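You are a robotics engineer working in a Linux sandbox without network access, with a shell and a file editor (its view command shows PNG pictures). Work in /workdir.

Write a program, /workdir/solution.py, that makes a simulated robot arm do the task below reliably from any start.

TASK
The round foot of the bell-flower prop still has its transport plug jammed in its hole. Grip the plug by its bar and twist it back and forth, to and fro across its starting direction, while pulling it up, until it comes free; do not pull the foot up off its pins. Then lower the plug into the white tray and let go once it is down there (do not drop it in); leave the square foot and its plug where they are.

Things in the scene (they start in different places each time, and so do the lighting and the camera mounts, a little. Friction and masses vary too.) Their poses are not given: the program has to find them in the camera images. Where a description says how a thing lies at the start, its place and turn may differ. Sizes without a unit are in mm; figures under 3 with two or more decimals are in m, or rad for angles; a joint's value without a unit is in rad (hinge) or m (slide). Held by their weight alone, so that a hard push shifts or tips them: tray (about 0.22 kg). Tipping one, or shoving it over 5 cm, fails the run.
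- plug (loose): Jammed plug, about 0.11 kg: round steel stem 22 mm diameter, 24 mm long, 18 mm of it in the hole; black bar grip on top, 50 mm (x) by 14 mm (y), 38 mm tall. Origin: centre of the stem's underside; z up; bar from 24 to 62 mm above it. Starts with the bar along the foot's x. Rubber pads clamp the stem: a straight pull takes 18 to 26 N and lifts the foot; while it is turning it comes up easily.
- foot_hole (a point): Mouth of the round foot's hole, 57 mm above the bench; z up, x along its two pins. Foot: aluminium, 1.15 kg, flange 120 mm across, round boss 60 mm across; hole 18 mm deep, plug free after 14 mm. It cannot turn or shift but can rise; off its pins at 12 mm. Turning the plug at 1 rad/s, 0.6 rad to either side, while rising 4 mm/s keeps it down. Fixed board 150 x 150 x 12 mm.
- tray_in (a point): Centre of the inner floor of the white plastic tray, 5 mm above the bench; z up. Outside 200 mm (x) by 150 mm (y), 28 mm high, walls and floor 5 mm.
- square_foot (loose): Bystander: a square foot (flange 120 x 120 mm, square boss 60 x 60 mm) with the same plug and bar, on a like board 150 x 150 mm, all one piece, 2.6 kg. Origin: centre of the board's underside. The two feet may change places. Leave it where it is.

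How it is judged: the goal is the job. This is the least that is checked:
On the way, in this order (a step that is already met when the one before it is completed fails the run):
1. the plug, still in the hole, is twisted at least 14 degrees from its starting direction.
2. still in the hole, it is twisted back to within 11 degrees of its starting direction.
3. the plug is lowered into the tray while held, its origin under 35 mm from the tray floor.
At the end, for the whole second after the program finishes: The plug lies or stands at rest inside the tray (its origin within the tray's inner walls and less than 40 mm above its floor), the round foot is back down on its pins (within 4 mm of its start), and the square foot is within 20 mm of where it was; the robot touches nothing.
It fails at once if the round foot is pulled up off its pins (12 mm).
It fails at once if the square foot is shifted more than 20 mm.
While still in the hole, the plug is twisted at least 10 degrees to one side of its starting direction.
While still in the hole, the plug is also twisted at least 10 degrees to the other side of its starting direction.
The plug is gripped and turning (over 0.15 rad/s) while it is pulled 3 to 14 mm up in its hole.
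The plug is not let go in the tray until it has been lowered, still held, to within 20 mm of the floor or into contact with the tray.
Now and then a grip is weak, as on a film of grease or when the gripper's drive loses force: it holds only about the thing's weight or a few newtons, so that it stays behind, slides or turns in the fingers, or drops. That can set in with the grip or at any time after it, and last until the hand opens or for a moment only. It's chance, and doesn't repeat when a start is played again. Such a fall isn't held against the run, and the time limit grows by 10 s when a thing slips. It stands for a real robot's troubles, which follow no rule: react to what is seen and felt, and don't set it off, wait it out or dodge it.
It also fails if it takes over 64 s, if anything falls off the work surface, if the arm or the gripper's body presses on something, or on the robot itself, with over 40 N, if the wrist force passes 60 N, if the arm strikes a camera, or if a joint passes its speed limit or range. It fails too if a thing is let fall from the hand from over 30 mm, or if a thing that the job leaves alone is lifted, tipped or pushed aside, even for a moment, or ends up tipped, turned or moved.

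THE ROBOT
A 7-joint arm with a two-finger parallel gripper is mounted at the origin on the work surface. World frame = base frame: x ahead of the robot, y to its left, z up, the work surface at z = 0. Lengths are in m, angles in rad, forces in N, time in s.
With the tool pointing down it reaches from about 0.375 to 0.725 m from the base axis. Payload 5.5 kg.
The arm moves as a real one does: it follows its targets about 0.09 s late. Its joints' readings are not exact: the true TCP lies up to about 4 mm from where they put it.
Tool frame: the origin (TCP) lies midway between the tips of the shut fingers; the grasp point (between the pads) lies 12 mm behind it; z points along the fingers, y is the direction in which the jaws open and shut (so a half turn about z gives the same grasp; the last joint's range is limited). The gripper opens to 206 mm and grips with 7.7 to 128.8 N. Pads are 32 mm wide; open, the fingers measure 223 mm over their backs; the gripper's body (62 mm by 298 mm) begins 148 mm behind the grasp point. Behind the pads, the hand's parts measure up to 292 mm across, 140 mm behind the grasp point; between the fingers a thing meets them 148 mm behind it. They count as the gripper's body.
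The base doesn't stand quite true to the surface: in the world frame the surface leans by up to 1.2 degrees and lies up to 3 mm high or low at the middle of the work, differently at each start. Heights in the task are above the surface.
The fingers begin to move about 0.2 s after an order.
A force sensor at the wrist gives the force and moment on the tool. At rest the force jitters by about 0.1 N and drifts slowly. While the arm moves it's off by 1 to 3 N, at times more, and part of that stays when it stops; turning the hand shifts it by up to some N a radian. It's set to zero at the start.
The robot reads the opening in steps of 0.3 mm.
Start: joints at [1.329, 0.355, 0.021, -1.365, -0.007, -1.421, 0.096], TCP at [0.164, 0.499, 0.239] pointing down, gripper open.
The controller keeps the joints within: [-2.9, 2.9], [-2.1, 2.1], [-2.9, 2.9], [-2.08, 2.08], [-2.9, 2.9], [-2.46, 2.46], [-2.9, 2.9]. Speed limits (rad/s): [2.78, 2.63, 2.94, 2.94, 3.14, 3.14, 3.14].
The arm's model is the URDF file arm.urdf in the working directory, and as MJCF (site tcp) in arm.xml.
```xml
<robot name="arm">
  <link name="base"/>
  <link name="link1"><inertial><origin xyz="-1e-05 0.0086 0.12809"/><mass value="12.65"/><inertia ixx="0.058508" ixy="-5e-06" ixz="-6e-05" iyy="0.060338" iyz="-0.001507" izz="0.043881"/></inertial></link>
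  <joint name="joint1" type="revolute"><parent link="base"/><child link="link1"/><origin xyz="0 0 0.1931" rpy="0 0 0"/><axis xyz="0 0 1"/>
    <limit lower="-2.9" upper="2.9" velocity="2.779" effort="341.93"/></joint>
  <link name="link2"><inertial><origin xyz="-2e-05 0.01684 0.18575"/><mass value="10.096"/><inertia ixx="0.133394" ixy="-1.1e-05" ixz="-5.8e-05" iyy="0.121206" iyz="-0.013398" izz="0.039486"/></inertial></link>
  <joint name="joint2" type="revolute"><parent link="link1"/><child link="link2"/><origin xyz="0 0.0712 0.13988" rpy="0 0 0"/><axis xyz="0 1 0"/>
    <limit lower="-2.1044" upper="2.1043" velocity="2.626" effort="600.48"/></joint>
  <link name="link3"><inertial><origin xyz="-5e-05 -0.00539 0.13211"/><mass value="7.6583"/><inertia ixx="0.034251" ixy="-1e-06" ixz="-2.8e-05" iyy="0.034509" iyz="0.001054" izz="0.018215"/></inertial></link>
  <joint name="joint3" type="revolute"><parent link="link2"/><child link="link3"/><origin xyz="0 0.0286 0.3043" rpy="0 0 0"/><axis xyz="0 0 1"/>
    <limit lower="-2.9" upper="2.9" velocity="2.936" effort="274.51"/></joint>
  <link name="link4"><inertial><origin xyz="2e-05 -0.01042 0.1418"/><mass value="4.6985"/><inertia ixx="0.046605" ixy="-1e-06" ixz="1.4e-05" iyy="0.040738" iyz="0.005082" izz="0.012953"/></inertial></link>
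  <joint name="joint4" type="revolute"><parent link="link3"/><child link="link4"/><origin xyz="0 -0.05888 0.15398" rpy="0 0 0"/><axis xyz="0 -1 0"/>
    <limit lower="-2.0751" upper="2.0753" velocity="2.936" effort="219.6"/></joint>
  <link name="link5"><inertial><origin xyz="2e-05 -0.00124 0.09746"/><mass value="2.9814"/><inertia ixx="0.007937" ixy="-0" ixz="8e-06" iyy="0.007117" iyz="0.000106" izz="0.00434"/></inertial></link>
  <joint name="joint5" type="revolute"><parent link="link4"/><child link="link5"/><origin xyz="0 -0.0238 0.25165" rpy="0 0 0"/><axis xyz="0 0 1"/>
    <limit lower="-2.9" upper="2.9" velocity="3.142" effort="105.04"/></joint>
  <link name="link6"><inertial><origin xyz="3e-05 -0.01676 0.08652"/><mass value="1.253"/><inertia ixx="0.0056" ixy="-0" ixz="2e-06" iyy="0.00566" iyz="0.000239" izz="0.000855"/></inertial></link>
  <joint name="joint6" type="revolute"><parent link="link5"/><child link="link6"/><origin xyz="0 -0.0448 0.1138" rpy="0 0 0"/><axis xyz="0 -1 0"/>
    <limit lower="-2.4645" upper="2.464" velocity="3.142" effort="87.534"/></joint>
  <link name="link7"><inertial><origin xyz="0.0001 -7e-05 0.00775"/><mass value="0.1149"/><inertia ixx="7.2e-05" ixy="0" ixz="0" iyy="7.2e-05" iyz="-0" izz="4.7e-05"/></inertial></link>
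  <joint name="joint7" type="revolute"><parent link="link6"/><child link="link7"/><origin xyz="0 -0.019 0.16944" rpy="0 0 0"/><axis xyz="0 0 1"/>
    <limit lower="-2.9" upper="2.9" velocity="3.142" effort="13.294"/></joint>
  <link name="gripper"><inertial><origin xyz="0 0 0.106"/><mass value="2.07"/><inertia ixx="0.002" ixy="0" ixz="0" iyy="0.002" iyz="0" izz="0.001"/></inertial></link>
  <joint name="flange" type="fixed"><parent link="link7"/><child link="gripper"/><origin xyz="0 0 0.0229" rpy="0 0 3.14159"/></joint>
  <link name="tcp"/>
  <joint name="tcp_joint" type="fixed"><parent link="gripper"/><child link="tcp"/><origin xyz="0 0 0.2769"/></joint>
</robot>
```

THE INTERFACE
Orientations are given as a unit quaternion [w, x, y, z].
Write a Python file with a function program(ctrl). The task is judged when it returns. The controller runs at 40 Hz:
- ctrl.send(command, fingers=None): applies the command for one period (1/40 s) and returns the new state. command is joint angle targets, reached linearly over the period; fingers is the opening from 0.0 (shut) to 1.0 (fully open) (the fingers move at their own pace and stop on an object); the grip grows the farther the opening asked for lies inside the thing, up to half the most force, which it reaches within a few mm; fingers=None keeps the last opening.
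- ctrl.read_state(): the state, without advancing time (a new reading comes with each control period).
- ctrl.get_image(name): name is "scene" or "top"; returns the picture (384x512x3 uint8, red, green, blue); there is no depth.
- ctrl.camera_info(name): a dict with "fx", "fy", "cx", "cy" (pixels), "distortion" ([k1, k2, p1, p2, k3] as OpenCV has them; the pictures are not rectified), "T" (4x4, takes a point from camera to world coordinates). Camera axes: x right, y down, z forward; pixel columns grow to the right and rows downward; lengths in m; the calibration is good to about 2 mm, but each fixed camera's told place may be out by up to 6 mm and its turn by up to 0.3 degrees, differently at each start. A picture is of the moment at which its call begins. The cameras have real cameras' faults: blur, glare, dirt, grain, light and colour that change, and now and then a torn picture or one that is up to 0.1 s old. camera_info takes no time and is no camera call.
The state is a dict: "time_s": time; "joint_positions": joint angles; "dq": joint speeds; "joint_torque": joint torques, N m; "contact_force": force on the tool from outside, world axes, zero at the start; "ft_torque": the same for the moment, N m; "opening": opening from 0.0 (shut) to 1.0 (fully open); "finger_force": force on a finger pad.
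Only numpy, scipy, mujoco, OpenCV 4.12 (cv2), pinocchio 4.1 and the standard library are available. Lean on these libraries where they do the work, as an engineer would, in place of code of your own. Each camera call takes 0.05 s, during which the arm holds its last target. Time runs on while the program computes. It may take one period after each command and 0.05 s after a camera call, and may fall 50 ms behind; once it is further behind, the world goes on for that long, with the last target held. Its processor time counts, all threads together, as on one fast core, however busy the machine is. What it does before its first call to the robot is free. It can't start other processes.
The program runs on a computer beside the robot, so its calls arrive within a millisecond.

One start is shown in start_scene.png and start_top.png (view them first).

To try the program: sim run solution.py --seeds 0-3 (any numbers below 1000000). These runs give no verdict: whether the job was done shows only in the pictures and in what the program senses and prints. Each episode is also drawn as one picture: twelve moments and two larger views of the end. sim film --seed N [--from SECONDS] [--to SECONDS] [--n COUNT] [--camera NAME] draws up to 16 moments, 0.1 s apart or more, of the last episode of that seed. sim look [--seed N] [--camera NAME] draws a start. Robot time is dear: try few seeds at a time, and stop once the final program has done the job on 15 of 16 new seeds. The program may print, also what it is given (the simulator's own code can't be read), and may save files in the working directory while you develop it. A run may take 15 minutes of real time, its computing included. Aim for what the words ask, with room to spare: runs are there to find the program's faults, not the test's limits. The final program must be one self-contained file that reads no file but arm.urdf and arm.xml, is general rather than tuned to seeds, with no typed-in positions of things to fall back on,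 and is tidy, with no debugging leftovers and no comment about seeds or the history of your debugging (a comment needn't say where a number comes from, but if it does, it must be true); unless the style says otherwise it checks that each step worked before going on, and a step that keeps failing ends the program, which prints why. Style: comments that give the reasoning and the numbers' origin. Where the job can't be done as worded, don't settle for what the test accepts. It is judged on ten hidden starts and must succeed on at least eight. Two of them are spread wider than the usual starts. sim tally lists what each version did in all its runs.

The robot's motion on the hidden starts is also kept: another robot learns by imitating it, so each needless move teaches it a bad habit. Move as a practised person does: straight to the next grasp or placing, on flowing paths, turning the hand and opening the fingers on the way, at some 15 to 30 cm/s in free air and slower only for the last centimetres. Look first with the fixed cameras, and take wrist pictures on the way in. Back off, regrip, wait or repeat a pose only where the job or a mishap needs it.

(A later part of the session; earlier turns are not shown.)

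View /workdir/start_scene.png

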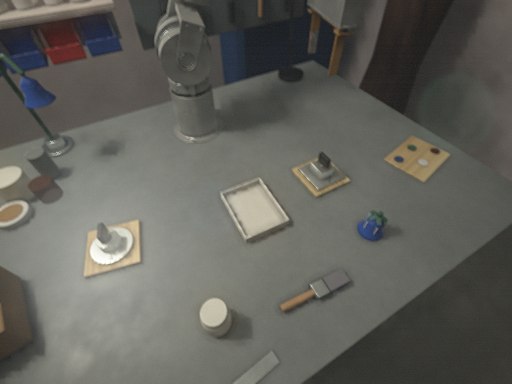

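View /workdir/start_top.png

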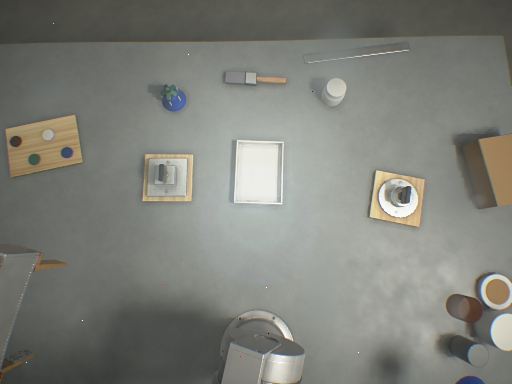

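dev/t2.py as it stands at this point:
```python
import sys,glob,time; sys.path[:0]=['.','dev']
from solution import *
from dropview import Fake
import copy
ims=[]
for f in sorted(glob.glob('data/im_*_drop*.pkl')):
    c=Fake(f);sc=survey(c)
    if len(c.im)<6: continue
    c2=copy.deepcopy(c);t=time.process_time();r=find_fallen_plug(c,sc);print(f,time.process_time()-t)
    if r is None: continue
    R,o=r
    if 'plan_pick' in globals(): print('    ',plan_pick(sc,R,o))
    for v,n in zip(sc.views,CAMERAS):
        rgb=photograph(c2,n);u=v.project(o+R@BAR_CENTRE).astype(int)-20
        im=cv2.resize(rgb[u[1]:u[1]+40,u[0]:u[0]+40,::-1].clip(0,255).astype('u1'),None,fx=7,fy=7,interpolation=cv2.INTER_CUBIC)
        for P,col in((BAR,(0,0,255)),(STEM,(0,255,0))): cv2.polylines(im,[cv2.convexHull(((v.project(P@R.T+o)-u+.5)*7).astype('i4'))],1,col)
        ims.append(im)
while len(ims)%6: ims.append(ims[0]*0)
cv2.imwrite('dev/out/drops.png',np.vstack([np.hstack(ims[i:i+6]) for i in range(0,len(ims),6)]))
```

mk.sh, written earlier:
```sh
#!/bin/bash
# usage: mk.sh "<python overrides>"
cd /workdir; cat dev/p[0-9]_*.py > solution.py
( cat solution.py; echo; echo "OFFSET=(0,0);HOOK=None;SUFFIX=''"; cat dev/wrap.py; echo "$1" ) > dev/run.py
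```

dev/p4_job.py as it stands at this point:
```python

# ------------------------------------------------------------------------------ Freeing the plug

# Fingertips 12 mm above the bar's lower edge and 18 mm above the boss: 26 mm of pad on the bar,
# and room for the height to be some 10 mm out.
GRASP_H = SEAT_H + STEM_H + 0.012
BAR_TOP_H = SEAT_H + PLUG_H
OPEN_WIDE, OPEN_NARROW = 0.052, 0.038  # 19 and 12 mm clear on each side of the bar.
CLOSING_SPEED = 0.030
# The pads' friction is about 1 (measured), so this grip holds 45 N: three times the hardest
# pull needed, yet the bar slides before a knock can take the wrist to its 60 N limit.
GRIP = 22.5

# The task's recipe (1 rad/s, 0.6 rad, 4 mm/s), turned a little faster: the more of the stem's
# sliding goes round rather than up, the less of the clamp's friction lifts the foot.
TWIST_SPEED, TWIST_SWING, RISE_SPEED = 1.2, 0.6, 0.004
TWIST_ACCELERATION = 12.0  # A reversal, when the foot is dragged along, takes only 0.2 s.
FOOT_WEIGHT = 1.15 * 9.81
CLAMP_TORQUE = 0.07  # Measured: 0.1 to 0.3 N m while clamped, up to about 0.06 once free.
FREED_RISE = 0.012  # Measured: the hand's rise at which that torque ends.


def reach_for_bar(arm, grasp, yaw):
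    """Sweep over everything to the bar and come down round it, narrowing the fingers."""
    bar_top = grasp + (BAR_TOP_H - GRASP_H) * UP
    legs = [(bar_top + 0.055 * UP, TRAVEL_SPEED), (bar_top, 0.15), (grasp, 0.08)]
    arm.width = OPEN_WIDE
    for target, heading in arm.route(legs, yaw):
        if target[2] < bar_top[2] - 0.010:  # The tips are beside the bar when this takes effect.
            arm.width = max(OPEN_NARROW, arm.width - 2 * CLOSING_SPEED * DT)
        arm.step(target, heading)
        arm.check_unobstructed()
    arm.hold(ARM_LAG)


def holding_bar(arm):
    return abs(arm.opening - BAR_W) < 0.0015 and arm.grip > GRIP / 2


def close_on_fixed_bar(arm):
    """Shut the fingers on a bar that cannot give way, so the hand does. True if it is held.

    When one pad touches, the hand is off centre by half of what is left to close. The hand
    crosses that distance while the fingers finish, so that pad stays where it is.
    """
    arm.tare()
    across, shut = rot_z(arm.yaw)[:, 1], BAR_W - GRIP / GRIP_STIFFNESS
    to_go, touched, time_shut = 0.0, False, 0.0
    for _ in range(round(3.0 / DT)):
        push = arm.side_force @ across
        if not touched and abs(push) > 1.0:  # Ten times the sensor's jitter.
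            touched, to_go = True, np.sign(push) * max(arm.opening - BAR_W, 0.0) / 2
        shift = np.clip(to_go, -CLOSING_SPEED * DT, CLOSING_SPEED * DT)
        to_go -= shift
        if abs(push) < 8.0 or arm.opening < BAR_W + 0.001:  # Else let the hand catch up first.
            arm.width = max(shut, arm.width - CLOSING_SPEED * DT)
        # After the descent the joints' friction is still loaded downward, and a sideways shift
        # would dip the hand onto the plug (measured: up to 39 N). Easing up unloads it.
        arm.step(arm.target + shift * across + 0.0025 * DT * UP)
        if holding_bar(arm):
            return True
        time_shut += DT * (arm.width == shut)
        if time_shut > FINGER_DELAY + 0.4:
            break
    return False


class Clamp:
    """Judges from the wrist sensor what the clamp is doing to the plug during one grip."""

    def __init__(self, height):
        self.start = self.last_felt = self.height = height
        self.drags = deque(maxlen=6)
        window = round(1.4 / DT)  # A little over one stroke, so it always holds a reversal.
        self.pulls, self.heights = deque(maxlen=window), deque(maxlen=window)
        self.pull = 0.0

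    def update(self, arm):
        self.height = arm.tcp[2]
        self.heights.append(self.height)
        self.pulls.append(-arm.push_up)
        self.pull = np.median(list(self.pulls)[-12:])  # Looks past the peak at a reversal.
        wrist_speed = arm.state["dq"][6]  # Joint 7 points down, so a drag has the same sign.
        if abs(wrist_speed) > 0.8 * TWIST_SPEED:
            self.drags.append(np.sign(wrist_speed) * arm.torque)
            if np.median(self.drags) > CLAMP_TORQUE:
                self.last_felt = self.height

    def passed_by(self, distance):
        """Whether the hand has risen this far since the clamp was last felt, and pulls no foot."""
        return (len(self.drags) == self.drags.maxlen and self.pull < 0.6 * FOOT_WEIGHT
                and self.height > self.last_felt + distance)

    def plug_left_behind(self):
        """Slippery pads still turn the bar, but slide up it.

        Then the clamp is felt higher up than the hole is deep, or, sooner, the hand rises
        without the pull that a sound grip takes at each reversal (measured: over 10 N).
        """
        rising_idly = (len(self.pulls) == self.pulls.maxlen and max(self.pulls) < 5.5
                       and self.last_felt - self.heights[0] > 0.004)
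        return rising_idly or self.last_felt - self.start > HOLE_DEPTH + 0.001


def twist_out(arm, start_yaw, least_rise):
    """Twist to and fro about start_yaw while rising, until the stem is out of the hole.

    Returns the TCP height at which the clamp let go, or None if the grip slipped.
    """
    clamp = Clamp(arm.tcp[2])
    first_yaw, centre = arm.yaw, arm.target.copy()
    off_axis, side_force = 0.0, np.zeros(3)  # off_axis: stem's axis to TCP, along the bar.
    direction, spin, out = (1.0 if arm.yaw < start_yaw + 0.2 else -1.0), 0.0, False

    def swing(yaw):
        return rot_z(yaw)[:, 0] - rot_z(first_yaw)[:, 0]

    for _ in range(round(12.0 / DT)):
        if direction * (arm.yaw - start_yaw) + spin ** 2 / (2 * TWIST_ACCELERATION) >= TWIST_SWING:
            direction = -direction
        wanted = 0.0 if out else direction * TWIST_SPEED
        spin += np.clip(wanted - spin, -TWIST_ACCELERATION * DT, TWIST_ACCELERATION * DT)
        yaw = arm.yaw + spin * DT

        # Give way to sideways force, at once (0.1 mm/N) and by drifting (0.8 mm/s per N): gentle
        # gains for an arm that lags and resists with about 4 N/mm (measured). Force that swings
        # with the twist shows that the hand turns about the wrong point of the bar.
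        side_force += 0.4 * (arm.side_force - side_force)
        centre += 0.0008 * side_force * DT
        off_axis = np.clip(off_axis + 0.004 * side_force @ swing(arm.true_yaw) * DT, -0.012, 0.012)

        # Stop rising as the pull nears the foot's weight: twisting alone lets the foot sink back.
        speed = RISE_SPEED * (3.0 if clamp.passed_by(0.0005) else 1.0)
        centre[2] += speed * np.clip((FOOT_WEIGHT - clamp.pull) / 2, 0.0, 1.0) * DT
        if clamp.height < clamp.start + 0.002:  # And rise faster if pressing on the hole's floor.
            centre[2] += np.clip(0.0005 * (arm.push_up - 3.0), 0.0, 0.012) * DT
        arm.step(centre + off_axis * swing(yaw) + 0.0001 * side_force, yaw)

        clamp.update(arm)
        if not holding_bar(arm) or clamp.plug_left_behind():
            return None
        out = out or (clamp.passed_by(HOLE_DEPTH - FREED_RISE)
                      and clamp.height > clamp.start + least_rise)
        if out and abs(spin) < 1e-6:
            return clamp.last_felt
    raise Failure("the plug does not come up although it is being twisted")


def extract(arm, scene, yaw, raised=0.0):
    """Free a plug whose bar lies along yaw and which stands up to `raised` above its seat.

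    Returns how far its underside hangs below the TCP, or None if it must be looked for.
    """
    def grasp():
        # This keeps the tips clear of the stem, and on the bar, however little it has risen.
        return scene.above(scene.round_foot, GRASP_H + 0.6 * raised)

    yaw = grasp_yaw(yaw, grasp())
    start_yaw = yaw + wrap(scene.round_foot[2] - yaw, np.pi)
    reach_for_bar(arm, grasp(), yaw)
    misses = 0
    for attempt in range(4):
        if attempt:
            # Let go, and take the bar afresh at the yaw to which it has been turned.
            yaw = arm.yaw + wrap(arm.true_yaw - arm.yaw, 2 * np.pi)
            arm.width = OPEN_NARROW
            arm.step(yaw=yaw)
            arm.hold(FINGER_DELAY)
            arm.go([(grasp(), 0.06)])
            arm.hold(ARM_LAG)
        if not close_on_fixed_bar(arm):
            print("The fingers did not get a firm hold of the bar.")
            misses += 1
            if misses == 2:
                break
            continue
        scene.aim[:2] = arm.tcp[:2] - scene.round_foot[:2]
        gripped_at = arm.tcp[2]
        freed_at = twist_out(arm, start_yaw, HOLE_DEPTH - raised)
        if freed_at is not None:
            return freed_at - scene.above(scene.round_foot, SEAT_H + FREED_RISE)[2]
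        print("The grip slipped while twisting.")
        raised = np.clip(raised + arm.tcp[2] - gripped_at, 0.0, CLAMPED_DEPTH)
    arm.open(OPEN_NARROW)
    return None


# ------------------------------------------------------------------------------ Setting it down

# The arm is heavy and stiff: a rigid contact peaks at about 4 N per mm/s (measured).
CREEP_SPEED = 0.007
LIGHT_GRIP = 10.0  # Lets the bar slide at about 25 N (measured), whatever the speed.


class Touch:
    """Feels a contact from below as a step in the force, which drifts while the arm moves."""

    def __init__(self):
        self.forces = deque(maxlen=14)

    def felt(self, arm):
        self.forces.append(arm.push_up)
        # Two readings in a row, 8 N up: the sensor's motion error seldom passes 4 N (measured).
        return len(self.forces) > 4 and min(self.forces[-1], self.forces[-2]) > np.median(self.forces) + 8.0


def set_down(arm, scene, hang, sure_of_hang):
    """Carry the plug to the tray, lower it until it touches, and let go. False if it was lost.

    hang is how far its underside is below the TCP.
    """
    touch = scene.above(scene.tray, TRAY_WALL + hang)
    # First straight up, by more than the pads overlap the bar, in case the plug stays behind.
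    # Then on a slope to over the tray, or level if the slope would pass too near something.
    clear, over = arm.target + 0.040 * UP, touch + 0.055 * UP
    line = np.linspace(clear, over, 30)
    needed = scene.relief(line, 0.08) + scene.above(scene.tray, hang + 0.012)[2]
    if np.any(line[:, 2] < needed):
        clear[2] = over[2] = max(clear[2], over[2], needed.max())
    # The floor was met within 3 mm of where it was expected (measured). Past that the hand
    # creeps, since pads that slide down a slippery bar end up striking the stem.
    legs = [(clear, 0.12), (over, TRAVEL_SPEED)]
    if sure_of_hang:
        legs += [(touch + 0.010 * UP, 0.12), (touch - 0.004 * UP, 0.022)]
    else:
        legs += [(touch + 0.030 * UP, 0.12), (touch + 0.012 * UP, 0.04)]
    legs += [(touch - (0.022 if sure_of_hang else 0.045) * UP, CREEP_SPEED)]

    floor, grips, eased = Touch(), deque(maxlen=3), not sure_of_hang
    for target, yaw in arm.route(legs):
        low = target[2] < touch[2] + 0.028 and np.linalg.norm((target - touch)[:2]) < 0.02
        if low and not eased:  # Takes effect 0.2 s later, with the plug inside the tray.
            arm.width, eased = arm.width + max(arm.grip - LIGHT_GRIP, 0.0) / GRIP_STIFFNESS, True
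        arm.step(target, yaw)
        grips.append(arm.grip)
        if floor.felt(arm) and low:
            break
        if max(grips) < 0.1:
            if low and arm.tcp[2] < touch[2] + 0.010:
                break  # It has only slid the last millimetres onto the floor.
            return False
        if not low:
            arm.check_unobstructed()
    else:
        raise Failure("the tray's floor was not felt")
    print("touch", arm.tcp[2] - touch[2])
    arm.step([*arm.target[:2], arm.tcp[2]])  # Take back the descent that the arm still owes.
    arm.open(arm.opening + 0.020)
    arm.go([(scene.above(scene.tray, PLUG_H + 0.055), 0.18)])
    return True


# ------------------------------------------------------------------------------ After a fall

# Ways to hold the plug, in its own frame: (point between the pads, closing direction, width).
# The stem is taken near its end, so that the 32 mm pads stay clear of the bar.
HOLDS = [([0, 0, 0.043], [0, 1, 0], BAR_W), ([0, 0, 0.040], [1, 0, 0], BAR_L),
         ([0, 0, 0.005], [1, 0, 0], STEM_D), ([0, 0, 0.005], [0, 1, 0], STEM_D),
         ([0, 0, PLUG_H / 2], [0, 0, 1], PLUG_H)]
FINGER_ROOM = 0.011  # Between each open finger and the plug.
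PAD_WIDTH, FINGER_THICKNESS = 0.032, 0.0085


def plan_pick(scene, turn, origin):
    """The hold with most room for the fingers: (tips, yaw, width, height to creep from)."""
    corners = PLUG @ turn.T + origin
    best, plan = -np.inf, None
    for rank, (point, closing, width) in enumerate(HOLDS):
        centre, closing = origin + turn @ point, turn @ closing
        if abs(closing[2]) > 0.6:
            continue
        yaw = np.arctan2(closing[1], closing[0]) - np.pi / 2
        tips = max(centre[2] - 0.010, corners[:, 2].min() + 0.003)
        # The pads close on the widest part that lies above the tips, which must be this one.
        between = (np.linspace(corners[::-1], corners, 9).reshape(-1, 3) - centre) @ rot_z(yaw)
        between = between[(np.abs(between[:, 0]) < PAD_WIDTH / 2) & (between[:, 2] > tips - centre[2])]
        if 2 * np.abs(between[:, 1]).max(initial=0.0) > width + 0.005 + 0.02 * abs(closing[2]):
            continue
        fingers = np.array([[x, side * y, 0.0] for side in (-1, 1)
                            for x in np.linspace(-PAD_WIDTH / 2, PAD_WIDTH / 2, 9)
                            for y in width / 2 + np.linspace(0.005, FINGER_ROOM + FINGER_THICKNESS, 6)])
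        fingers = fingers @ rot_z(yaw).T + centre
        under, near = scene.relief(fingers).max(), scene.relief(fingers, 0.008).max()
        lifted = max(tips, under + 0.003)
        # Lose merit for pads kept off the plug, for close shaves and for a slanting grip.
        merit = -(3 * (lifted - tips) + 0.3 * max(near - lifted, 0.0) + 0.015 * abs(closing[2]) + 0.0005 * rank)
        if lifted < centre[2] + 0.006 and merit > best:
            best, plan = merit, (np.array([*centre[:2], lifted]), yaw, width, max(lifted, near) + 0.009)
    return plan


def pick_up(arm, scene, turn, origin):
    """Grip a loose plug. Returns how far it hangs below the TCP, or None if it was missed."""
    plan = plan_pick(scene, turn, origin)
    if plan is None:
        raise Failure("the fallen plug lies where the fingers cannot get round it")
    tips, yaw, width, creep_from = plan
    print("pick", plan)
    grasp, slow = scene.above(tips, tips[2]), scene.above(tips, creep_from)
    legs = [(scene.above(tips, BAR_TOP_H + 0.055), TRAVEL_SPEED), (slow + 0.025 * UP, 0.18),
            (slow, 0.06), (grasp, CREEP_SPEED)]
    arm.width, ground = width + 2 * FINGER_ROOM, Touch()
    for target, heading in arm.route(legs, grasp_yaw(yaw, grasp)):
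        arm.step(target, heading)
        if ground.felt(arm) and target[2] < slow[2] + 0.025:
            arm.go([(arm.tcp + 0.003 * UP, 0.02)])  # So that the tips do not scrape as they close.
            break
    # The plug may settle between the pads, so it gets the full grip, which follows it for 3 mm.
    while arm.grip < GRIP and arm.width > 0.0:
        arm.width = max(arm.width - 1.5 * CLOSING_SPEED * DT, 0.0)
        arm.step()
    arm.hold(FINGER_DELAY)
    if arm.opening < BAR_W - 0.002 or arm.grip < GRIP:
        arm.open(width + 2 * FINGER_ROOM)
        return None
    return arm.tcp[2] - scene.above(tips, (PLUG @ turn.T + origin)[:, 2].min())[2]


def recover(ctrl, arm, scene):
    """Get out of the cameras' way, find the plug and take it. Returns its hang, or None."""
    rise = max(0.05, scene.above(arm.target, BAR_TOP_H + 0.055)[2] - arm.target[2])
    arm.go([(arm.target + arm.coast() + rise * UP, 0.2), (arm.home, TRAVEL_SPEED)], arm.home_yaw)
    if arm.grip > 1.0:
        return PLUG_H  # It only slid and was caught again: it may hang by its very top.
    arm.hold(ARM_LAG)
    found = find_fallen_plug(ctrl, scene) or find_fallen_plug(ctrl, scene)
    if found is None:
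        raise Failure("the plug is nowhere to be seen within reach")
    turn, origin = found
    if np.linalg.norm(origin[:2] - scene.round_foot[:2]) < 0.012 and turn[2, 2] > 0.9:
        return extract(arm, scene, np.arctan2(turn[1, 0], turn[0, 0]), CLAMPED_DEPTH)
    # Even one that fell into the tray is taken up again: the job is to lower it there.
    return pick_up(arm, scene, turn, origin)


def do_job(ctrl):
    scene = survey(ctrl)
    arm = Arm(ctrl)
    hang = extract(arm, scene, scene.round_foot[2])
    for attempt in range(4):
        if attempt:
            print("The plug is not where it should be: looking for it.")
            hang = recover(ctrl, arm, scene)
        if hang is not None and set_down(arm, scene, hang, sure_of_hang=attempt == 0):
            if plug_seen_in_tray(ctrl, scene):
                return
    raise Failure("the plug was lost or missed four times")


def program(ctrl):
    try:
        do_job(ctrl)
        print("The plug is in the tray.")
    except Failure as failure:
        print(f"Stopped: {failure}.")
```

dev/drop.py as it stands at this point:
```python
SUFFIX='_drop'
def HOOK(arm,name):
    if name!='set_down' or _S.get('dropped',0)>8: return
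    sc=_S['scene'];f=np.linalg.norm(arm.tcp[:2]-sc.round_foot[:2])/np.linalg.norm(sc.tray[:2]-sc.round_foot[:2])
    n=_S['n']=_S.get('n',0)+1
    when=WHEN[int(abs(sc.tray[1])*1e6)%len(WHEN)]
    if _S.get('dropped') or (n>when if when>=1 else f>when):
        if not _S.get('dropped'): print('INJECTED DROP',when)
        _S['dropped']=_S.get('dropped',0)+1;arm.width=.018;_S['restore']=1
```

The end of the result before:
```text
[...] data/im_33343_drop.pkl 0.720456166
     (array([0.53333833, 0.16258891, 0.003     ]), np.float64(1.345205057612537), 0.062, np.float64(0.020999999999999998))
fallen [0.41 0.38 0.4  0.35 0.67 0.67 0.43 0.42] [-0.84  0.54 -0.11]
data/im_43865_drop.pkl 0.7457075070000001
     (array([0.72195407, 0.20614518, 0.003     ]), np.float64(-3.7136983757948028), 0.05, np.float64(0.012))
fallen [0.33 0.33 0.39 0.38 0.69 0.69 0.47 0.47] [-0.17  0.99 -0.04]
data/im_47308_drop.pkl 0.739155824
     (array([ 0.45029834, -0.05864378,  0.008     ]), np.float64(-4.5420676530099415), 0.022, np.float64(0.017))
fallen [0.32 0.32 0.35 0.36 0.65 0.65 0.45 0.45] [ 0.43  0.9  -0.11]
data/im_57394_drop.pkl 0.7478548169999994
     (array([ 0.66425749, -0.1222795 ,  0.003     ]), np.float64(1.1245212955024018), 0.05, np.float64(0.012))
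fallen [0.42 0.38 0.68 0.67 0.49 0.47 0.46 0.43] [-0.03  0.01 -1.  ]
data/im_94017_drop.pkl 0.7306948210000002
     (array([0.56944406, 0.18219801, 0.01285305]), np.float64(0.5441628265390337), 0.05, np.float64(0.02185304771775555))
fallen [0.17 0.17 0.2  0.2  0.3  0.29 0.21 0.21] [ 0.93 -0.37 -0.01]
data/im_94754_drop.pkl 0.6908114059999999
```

```bash
cd /workdir; python3 - <<'E'
p='dev/p4_job.py';s=open(p).read()
a=s.index("def plan_pick");b=s.index("def pick_up")
s=s[:a]+'''def plan_pick(scene, turn, origin):
    """The hold with most room for the fingers: (tips, yaw, width, height to creep from)."""
    solid = PLUG_SOLID @ turn.T + origin
    plans = []
    for rank, (point, closing, width) in enumerate(HOLDS):
        centre, closing = origin + turn @ point, turn @ closing
        yaw, slant = np.arctan2(closing[1], closing[0]) - np.pi / 2, abs(closing[2])
        tips = max(centre[2] - 0.010, solid[:, 2].min() + 0.003)
        # The pads close on the widest part above the tips, which must be the part meant.
        along, across, _ = ((solid[solid[:, 2] > tips] - centre) @ rot_z(yaw)).T
        widest = 2 * np.abs(across[np.abs(along) < PAD_WIDTH / 2]).max(initial=0.0)
        if slant > 0.6 or widest > width + 0.005 + 0.02 * slant:
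            continue
        gaps = np.linspace(0.005, FINGER_ROOM + FINGER_THICKNESS, 6)
        fingers = np.array([[x, side * (width / 2 + gap), 0.0] for side in (-1, 1) for gap in gaps
                            for x in np.linspace(-PAD_WIDTH / 2, PAD_WIDTH / 2, 9)])
        fingers = fingers @ rot_z(yaw).T + centre
        height = max(tips, scene.relief(fingers).max() + 0.003)
        nearby = max(height, scene.relief(fingers, 0.008).max())
        # Worst is to be kept off the plug, then a close shave, then a slanting grip.
        cost = 3 * (height - tips) + 0.3 * (nearby - height) + 0.015 * slant + 0.0005 * rank
        if height < centre[2] + 0.006:
            plans.append((cost, np.array([*centre[:2], height]), yaw, width, nearby + 0.009))
    if not plans:
        raise Failure("the fallen plug lies where the fingers cannot get round it")
    return min(plans, key=lambda plan: plan[0])[1:]


'''+s[b:]
s=s.replace('''    plan = plan_pick(scene, turn, origin)
    if plan is None:
        raise Failure("the fallen plug lies where the fingers cannot get round it")
    tips, yaw, width, creep_from = plan
    print("pick", plan)
''','''    tips, yaw, width, creep_from = plan_pick(scene, turn, origin)
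    print("pick", tips.round(3), width)
''')
s=s.replace("PAD_WIDTH, FINGER_THICKNESS = 0.032, 0.0085\n","""PAD_WIDTH, FINGER_THICKNESS = 0.032, 0.0085
PLUG_SOLID = np.vstack([box(length, BAR_W, z, z) for length in np.linspace(0.0, BAR_L, 11)
                        for z in np.linspace(STEM_H, PLUG_H, 11)]
                       + [cylinder(STEM_D, z, z) for z in np.linspace(0.0, STEM_H, 7)])
""")
open(p,'w').write(s)
E
cat > dev/drop.py <<'E'
SUFFIX='_drop2'
def HOOK(arm,name):
    if _S.get('dropped',0)>14 or (name!='set_down' and not _S.get('dropped')): return
    sc=_S['scene'];f=np.linalg.norm(arm.tcp[:2]-sc.round_foot[:2])/np.linalg.norm(sc.tray[:2]-sc.round_foot[:2])
    n=_S['n']=_S.get('n',0)+1
    when=WHEN[int(abs(sc.tray[1])*1e6)%len(WHEN)]
    if _S.get('dropped') or (n>=when if when>=1 else f>when):
        if not _S.get('dropped'): print('INJECTED DROP',when)
        _S['dropped']=_S.get('dropped',0)+1;arm.width=.0145 if when<5 and when>=1 else .016
        _S['restore']=1
        if 1<=when<5 and _S['dropped']==14 and n<30: _S['dropped']=13
E
python3 dev/t2.py | grep -v fallen; dev/mk.sh "WHEN=[1,12,18,.05,.2,.4,.8]
$(cat dev/drop.py)"; sim run dev/run.py --seeds 4-9
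```

```text
data/im_33343_drop.pkl 0.7545298799999998
     (array([0.53333833, 0.16258891, 0.003     ]), np.float64(1.345205057612537), 0.062, np.float64(0.020999999999999998))
data/im_43865_drop.pkl 0.7916975639999997
     (array([0.72195407, 0.20614518, 0.003     ]), np.float64(-3.7136983757948028), 0.05, np.float64(0.012))
data/im_47308_drop.pkl 0.7734661169999999
     (array([ 0.45029834, -0.05864378,  0.008     ]), np.float64(-4.5420676530099415), 0.022, np.float64(0.017))
data/im_57394_drop.pkl 0.8214845459999998
     (array([ 0.66425749, -0.1222795 ,  0.003     ]), np.float64(1.1245212955024018), 0.05, np.float64(0.012))
data/im_94017_drop.pkl 0.7757893879999997
     (array([0.56944406, 0.18219801, 0.01285305]), np.float64(0.5441628265390337), 0.05, np.float64(0.02185304771775555))
data/im_94754_drop.pkl 0.7356724429999986
seed 4: ran (16.27 s, 1.2 s of it while the program computed)
  peaks (forces smoothed over 0.04 s; joint_speed as a share of its limit): {'wrist_N': 12.88, 'joint_speed': 0.39}
  printed:
    round [ 0.495  0.245 -0.3  ] square [ 0.495 -0.334 -0.446] tray [0.617 0.042 0.183]
    INJECTED DROP 18
    The plug is not where it should be: looking for it.
    fallen [0.39 0.45 0.53 0.53 0.74 0.74 0.47 0.46] [ 0.79  0.61 -0.05]
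    pick [0.284 0.27  0.003] 0.05
    Stopped: the hand cannot reach [0.283 0.27  0.049].
    key 43865
      reach_for_bar      t 0.8-3.5 side 1 Fz 2 move [ 331.3 -254.1 -160.8]
      close_on_fixed_bar t 3.6-4.7 side 4 Fz 0 move [-0.6  0.8  1.4]
      twist_out          t 4.7-8.7 side 6 Fz 11 move [ 1.  -1.4 18.6] swing -0.58..0.59 minFz -13.7
      set_down           t 8.7-9.4 side 1 Fz 2 move [14.4 -9.3 40. ]
      pick_up            t 13.2-15.0 side 1 Fz 3 move [ 118.5 -228.7 -169. ]
seed 5: ran (32.78 s, 1.26 s of it while the program computed)
  peaks (forces smoothed over 0.04 s; joint_speed as a share of its limit): {'wrist_N': 13.39, 'joint_speed': 0.38}
  printed:
    round [ 0.504 -0.443 -0.15 ] square [ 0.548  0.324 -0.572] tray [ 0.581 -0.032 -0.048]
    INJECTED DROP 1
    The plug is not where it should be: looking for it.
    fallen [0.34 0.36 0.36 0.33 0.56 0.56 0.44 0.39] [-0.83 -0.55  0.06]
    pick [ 0.62  -0.369  0.003] 0.022
    touch -0.0005666149062304952
    seen 1.366396
    The plug is in the tray.
    key 94754
      reach_for_bar      t 0.8-6.2 side 1 Fz 3 move [ 340.2 -941.8 -169.8]
      close_on_fixed_bar t 6.4-7.4 side 7 Fz 4 move [0.7 3.  0.9]
      twist_out          t 7.4-11.3 side 9 Fz 2 move [-0.2  0.4 18.2] swing -0.58..0.58 minFz -13.5
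      set_down           t 11.3-11.6 side 1 Fz -1 move [-0.9 -1.6  5.7]
      pick_up            t 17.8-25.4 side 1 Fz 3 move [ 457.7 -865.5 -241. ]
      set_down           t 25.6-30.0 side 2 Fz 12 move [-39.2 337.3   9.9]
seed 6: ran (29.32 s, 1.2 s of it while the program computed)
  peaks (forces smoothed over 0.04 s; joint_speed as a share of its limit): {'wrist_N': 33.7, 'joint_speed': 0.39}
  printed:
    round [ 0.453  0.276 -0.095] square [ 0.505 -0.319 -0.013] tray [ 0.585  0.042 -0.179]
    INJECTED DROP 0.2
    The plug is not where it should be: looking for it.
    fallen [0.36 0.37 0.37 0.37 0.58 0.59 0.36 0.35] [-0.91  0.41 -0.11]
    pick [0.532 0.158 0.003] 0.062
    touch -0.0010799618620481871
    seen 1.0967652
    The plug is in the tray.
    key 33343
      reach_for_bar      t 0.8-3.3 side 1 Fz 2 move [ 290.  -223.4 -161.9]
      close_on_fixed_bar t 3.5-4.5 side 4 Fz 0 move [-1.5 -1.   0.5]
      twist_out          t 4.5-8.4 side 8 Fz 8 move [ 1.  -0.2 19.1] swing -0.58..0.59 minFz -14.2
      set_down           t 8.4-9.5 side 1 Fz 2 move [  76.  -105.3   24.9]
      pick_up            t 13.6-22.5 side 2 Fz 2 move [ 366.7 -341.3 -234.5]
      set_down           t 22.7-26.4 side 4 Fz 19 move [  53.3 -116.1    3.6]
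      open               t 26.7-26.8 side 4 Fz 31 move [0.4 0.  0.1]
seed 7: ran (27.81 s, 1.23 s of it while the program computed)
  peaks (forces smoothed over 0.04 s; joint_speed as a share of its limit): {'wrist_N': 23.32, 'joint_speed': 0.38}
  printed:
    round [ 0.48  -0.273 -0.189] square [0.516 0.372 0.001] tray [ 0.434 -0.073  0.204]
    INJECTED DROP 0.4
    The plug is not where it should be: looking for it.
    fallen [0.32 0.32 0.37 0.39 0.7  0.7  0.48 0.47] [-0.04  1.   -0.09]
    pick [ 0.443 -0.039  0.008] 0.05
    touch -0.0006169259683684609
    seen 1.0992626
    The plug is in the tray.
    key 47308
      reach_for_bar      t 0.8-5.4 side 1 Fz 2 move [ 315.9 -772.7 -165.2]
      close_on_fixed_bar t 5.5-6.6 side 7 Fz 1 move [-1.7  1.3  0.2]
      twist_out          t 6.6-10.1 side 6 Fz 8 move [ 1.1  0.6 19.1] swing -0.58..0.58 minFz -13.5
      set_down           t 10.2-11.4 side 2 Fz 3 move [-30.1 157.5  13. ]
      pick_up            t 15.6-21.5 side 1 Fz 3 move [ 277.9 -536.8 -230.5]
      set_down           t 21.7-25.0 side 4 Fz 23 move [ -8.7 -33.9  -1. ]
seed 8: ran (24.51 s, 1.26 s of it while the program computed)
  peaks (forces smoothed over 0.04 s; joint_speed as a share of its limit): {'wrist_N': 28.59, 'joint_speed': 0.38}
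  printed:
    round [0.472 0.383 0.193] square [ 0.52  -0.323  0.052] tray [ 0.442 -0.013 -0.102]
    INJECTED DROP 18
    The plug is not where it should be: looking for it.
    fallen [0.39 0.39 0.41 0.42 0.71 0.71 0.47 0.47] [-0.19  0.98 -0.11]
    pick [0.498 0.196 0.003] 0.05
    touch -0.00022975863052437755
    seen 1.121824
    The plug is in the tray.
    key 94017
      reach_for_bar      t 0.8-3.2 side 1 Fz 2 move [ 308.5 -116.2 -164.7]
      close_on_fixed_bar t 3.3-4.3 side 7 Fz 5 move [-1.5  1.2  1.2]
      twist_out          t 4.4-8.2 side 13 Fz 12 move [-2.  -0.5 19.4] swing -0.58..0.58 minFz -13.4
      set_down           t 8.3-8.9 side 2 Fz 1 move [ 11.7 -19.2  41.4]
      pick_up            t 12.4-17.6 side 1 Fz 2 move [ 333.8 -301.4 -236.9]
      set_down           t 17.8-21.7 side 4 Fz 28 move [ -57.  -208.9    5.3]
seed 9: ran (42.78 s, 2.05 s of it while the program computed)
  peaks (forces smoothed over 0.04 s; joint_speed as a share of its limit): {'wrist_N': 15.92, 'joint_speed': 0.38}
  printed:
    round [ 0.617 -0.364  0.198] square [0.494 0.326 0.527] tray [ 0.61   0.047 -0.079]
    INJECTED DROP 0.2
    The plug is not where it should be: looking for it.
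    fallen [0.27 0.29 0.34 0.34 0.65 0.64 0.44 0.44] [ 0.34  0.93 -0.11]
    pick [ 0.661 -0.124  0.003] 0.05
    The plug is not where it should be: looking for it.
    fallen [0.31 0.27 0.31 0.31 0.6  0.49 0.4  0.42] [ 0.31  0.94 -0.11]
    pick [ 0.664 -0.083  0.003] 0.05
    touch 0.00011240900415178043
    seen 1.2089705
    The plug is in the tray.
    key 57394
      reach_for_bar      t 0.9-6.1 side 1 Fz 3 move [ 453.  -863.8 -160.9]
      close_on_fixed_bar t 6.2-7.3 side 4 Fz 0 move [-0.7  0.7  0.8]
      twist_out          t 7.3-11.0 side 5 Fz -0 move [ 1.5 -0.3 19.4] swing -0.58..0.58 minFz -14.4
      set_down           t 11.0-12.2 side 2 Fz 1 move [ 26.1 163.4  26.1]
      pick_up            t 17.1-23.9 side 1 Fz 3 move [ 496.9 -623.  -234.7]
      set_down           t 24.1-24.9 side 2 Fz 1 move [-3.  35.7 47. ]
      pick_up            t 29.6-36.2 side 1 Fz 3 move [ 500.2 -581.6 -235. ]
      set_down           t 36.4-40.0 side 3 Fz 16 move [-54.2 129.7   4.5]
seed 4 drawn, picture: /workdir/pics/film_35_4.png
seed 5 drawn, picture: /workdir/pics/film_35_5.png
seed 6 drawn, picture: /workdir/pics/film_35_6.png
seed 7 drawn, picture: /workdir/pics/film_35_7.png
seed 8 drawn, picture: /workdir/pics/film_35_8.png
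seed 9 drawn, picture: /workdir/pics/film_35_9.png
6 run
```

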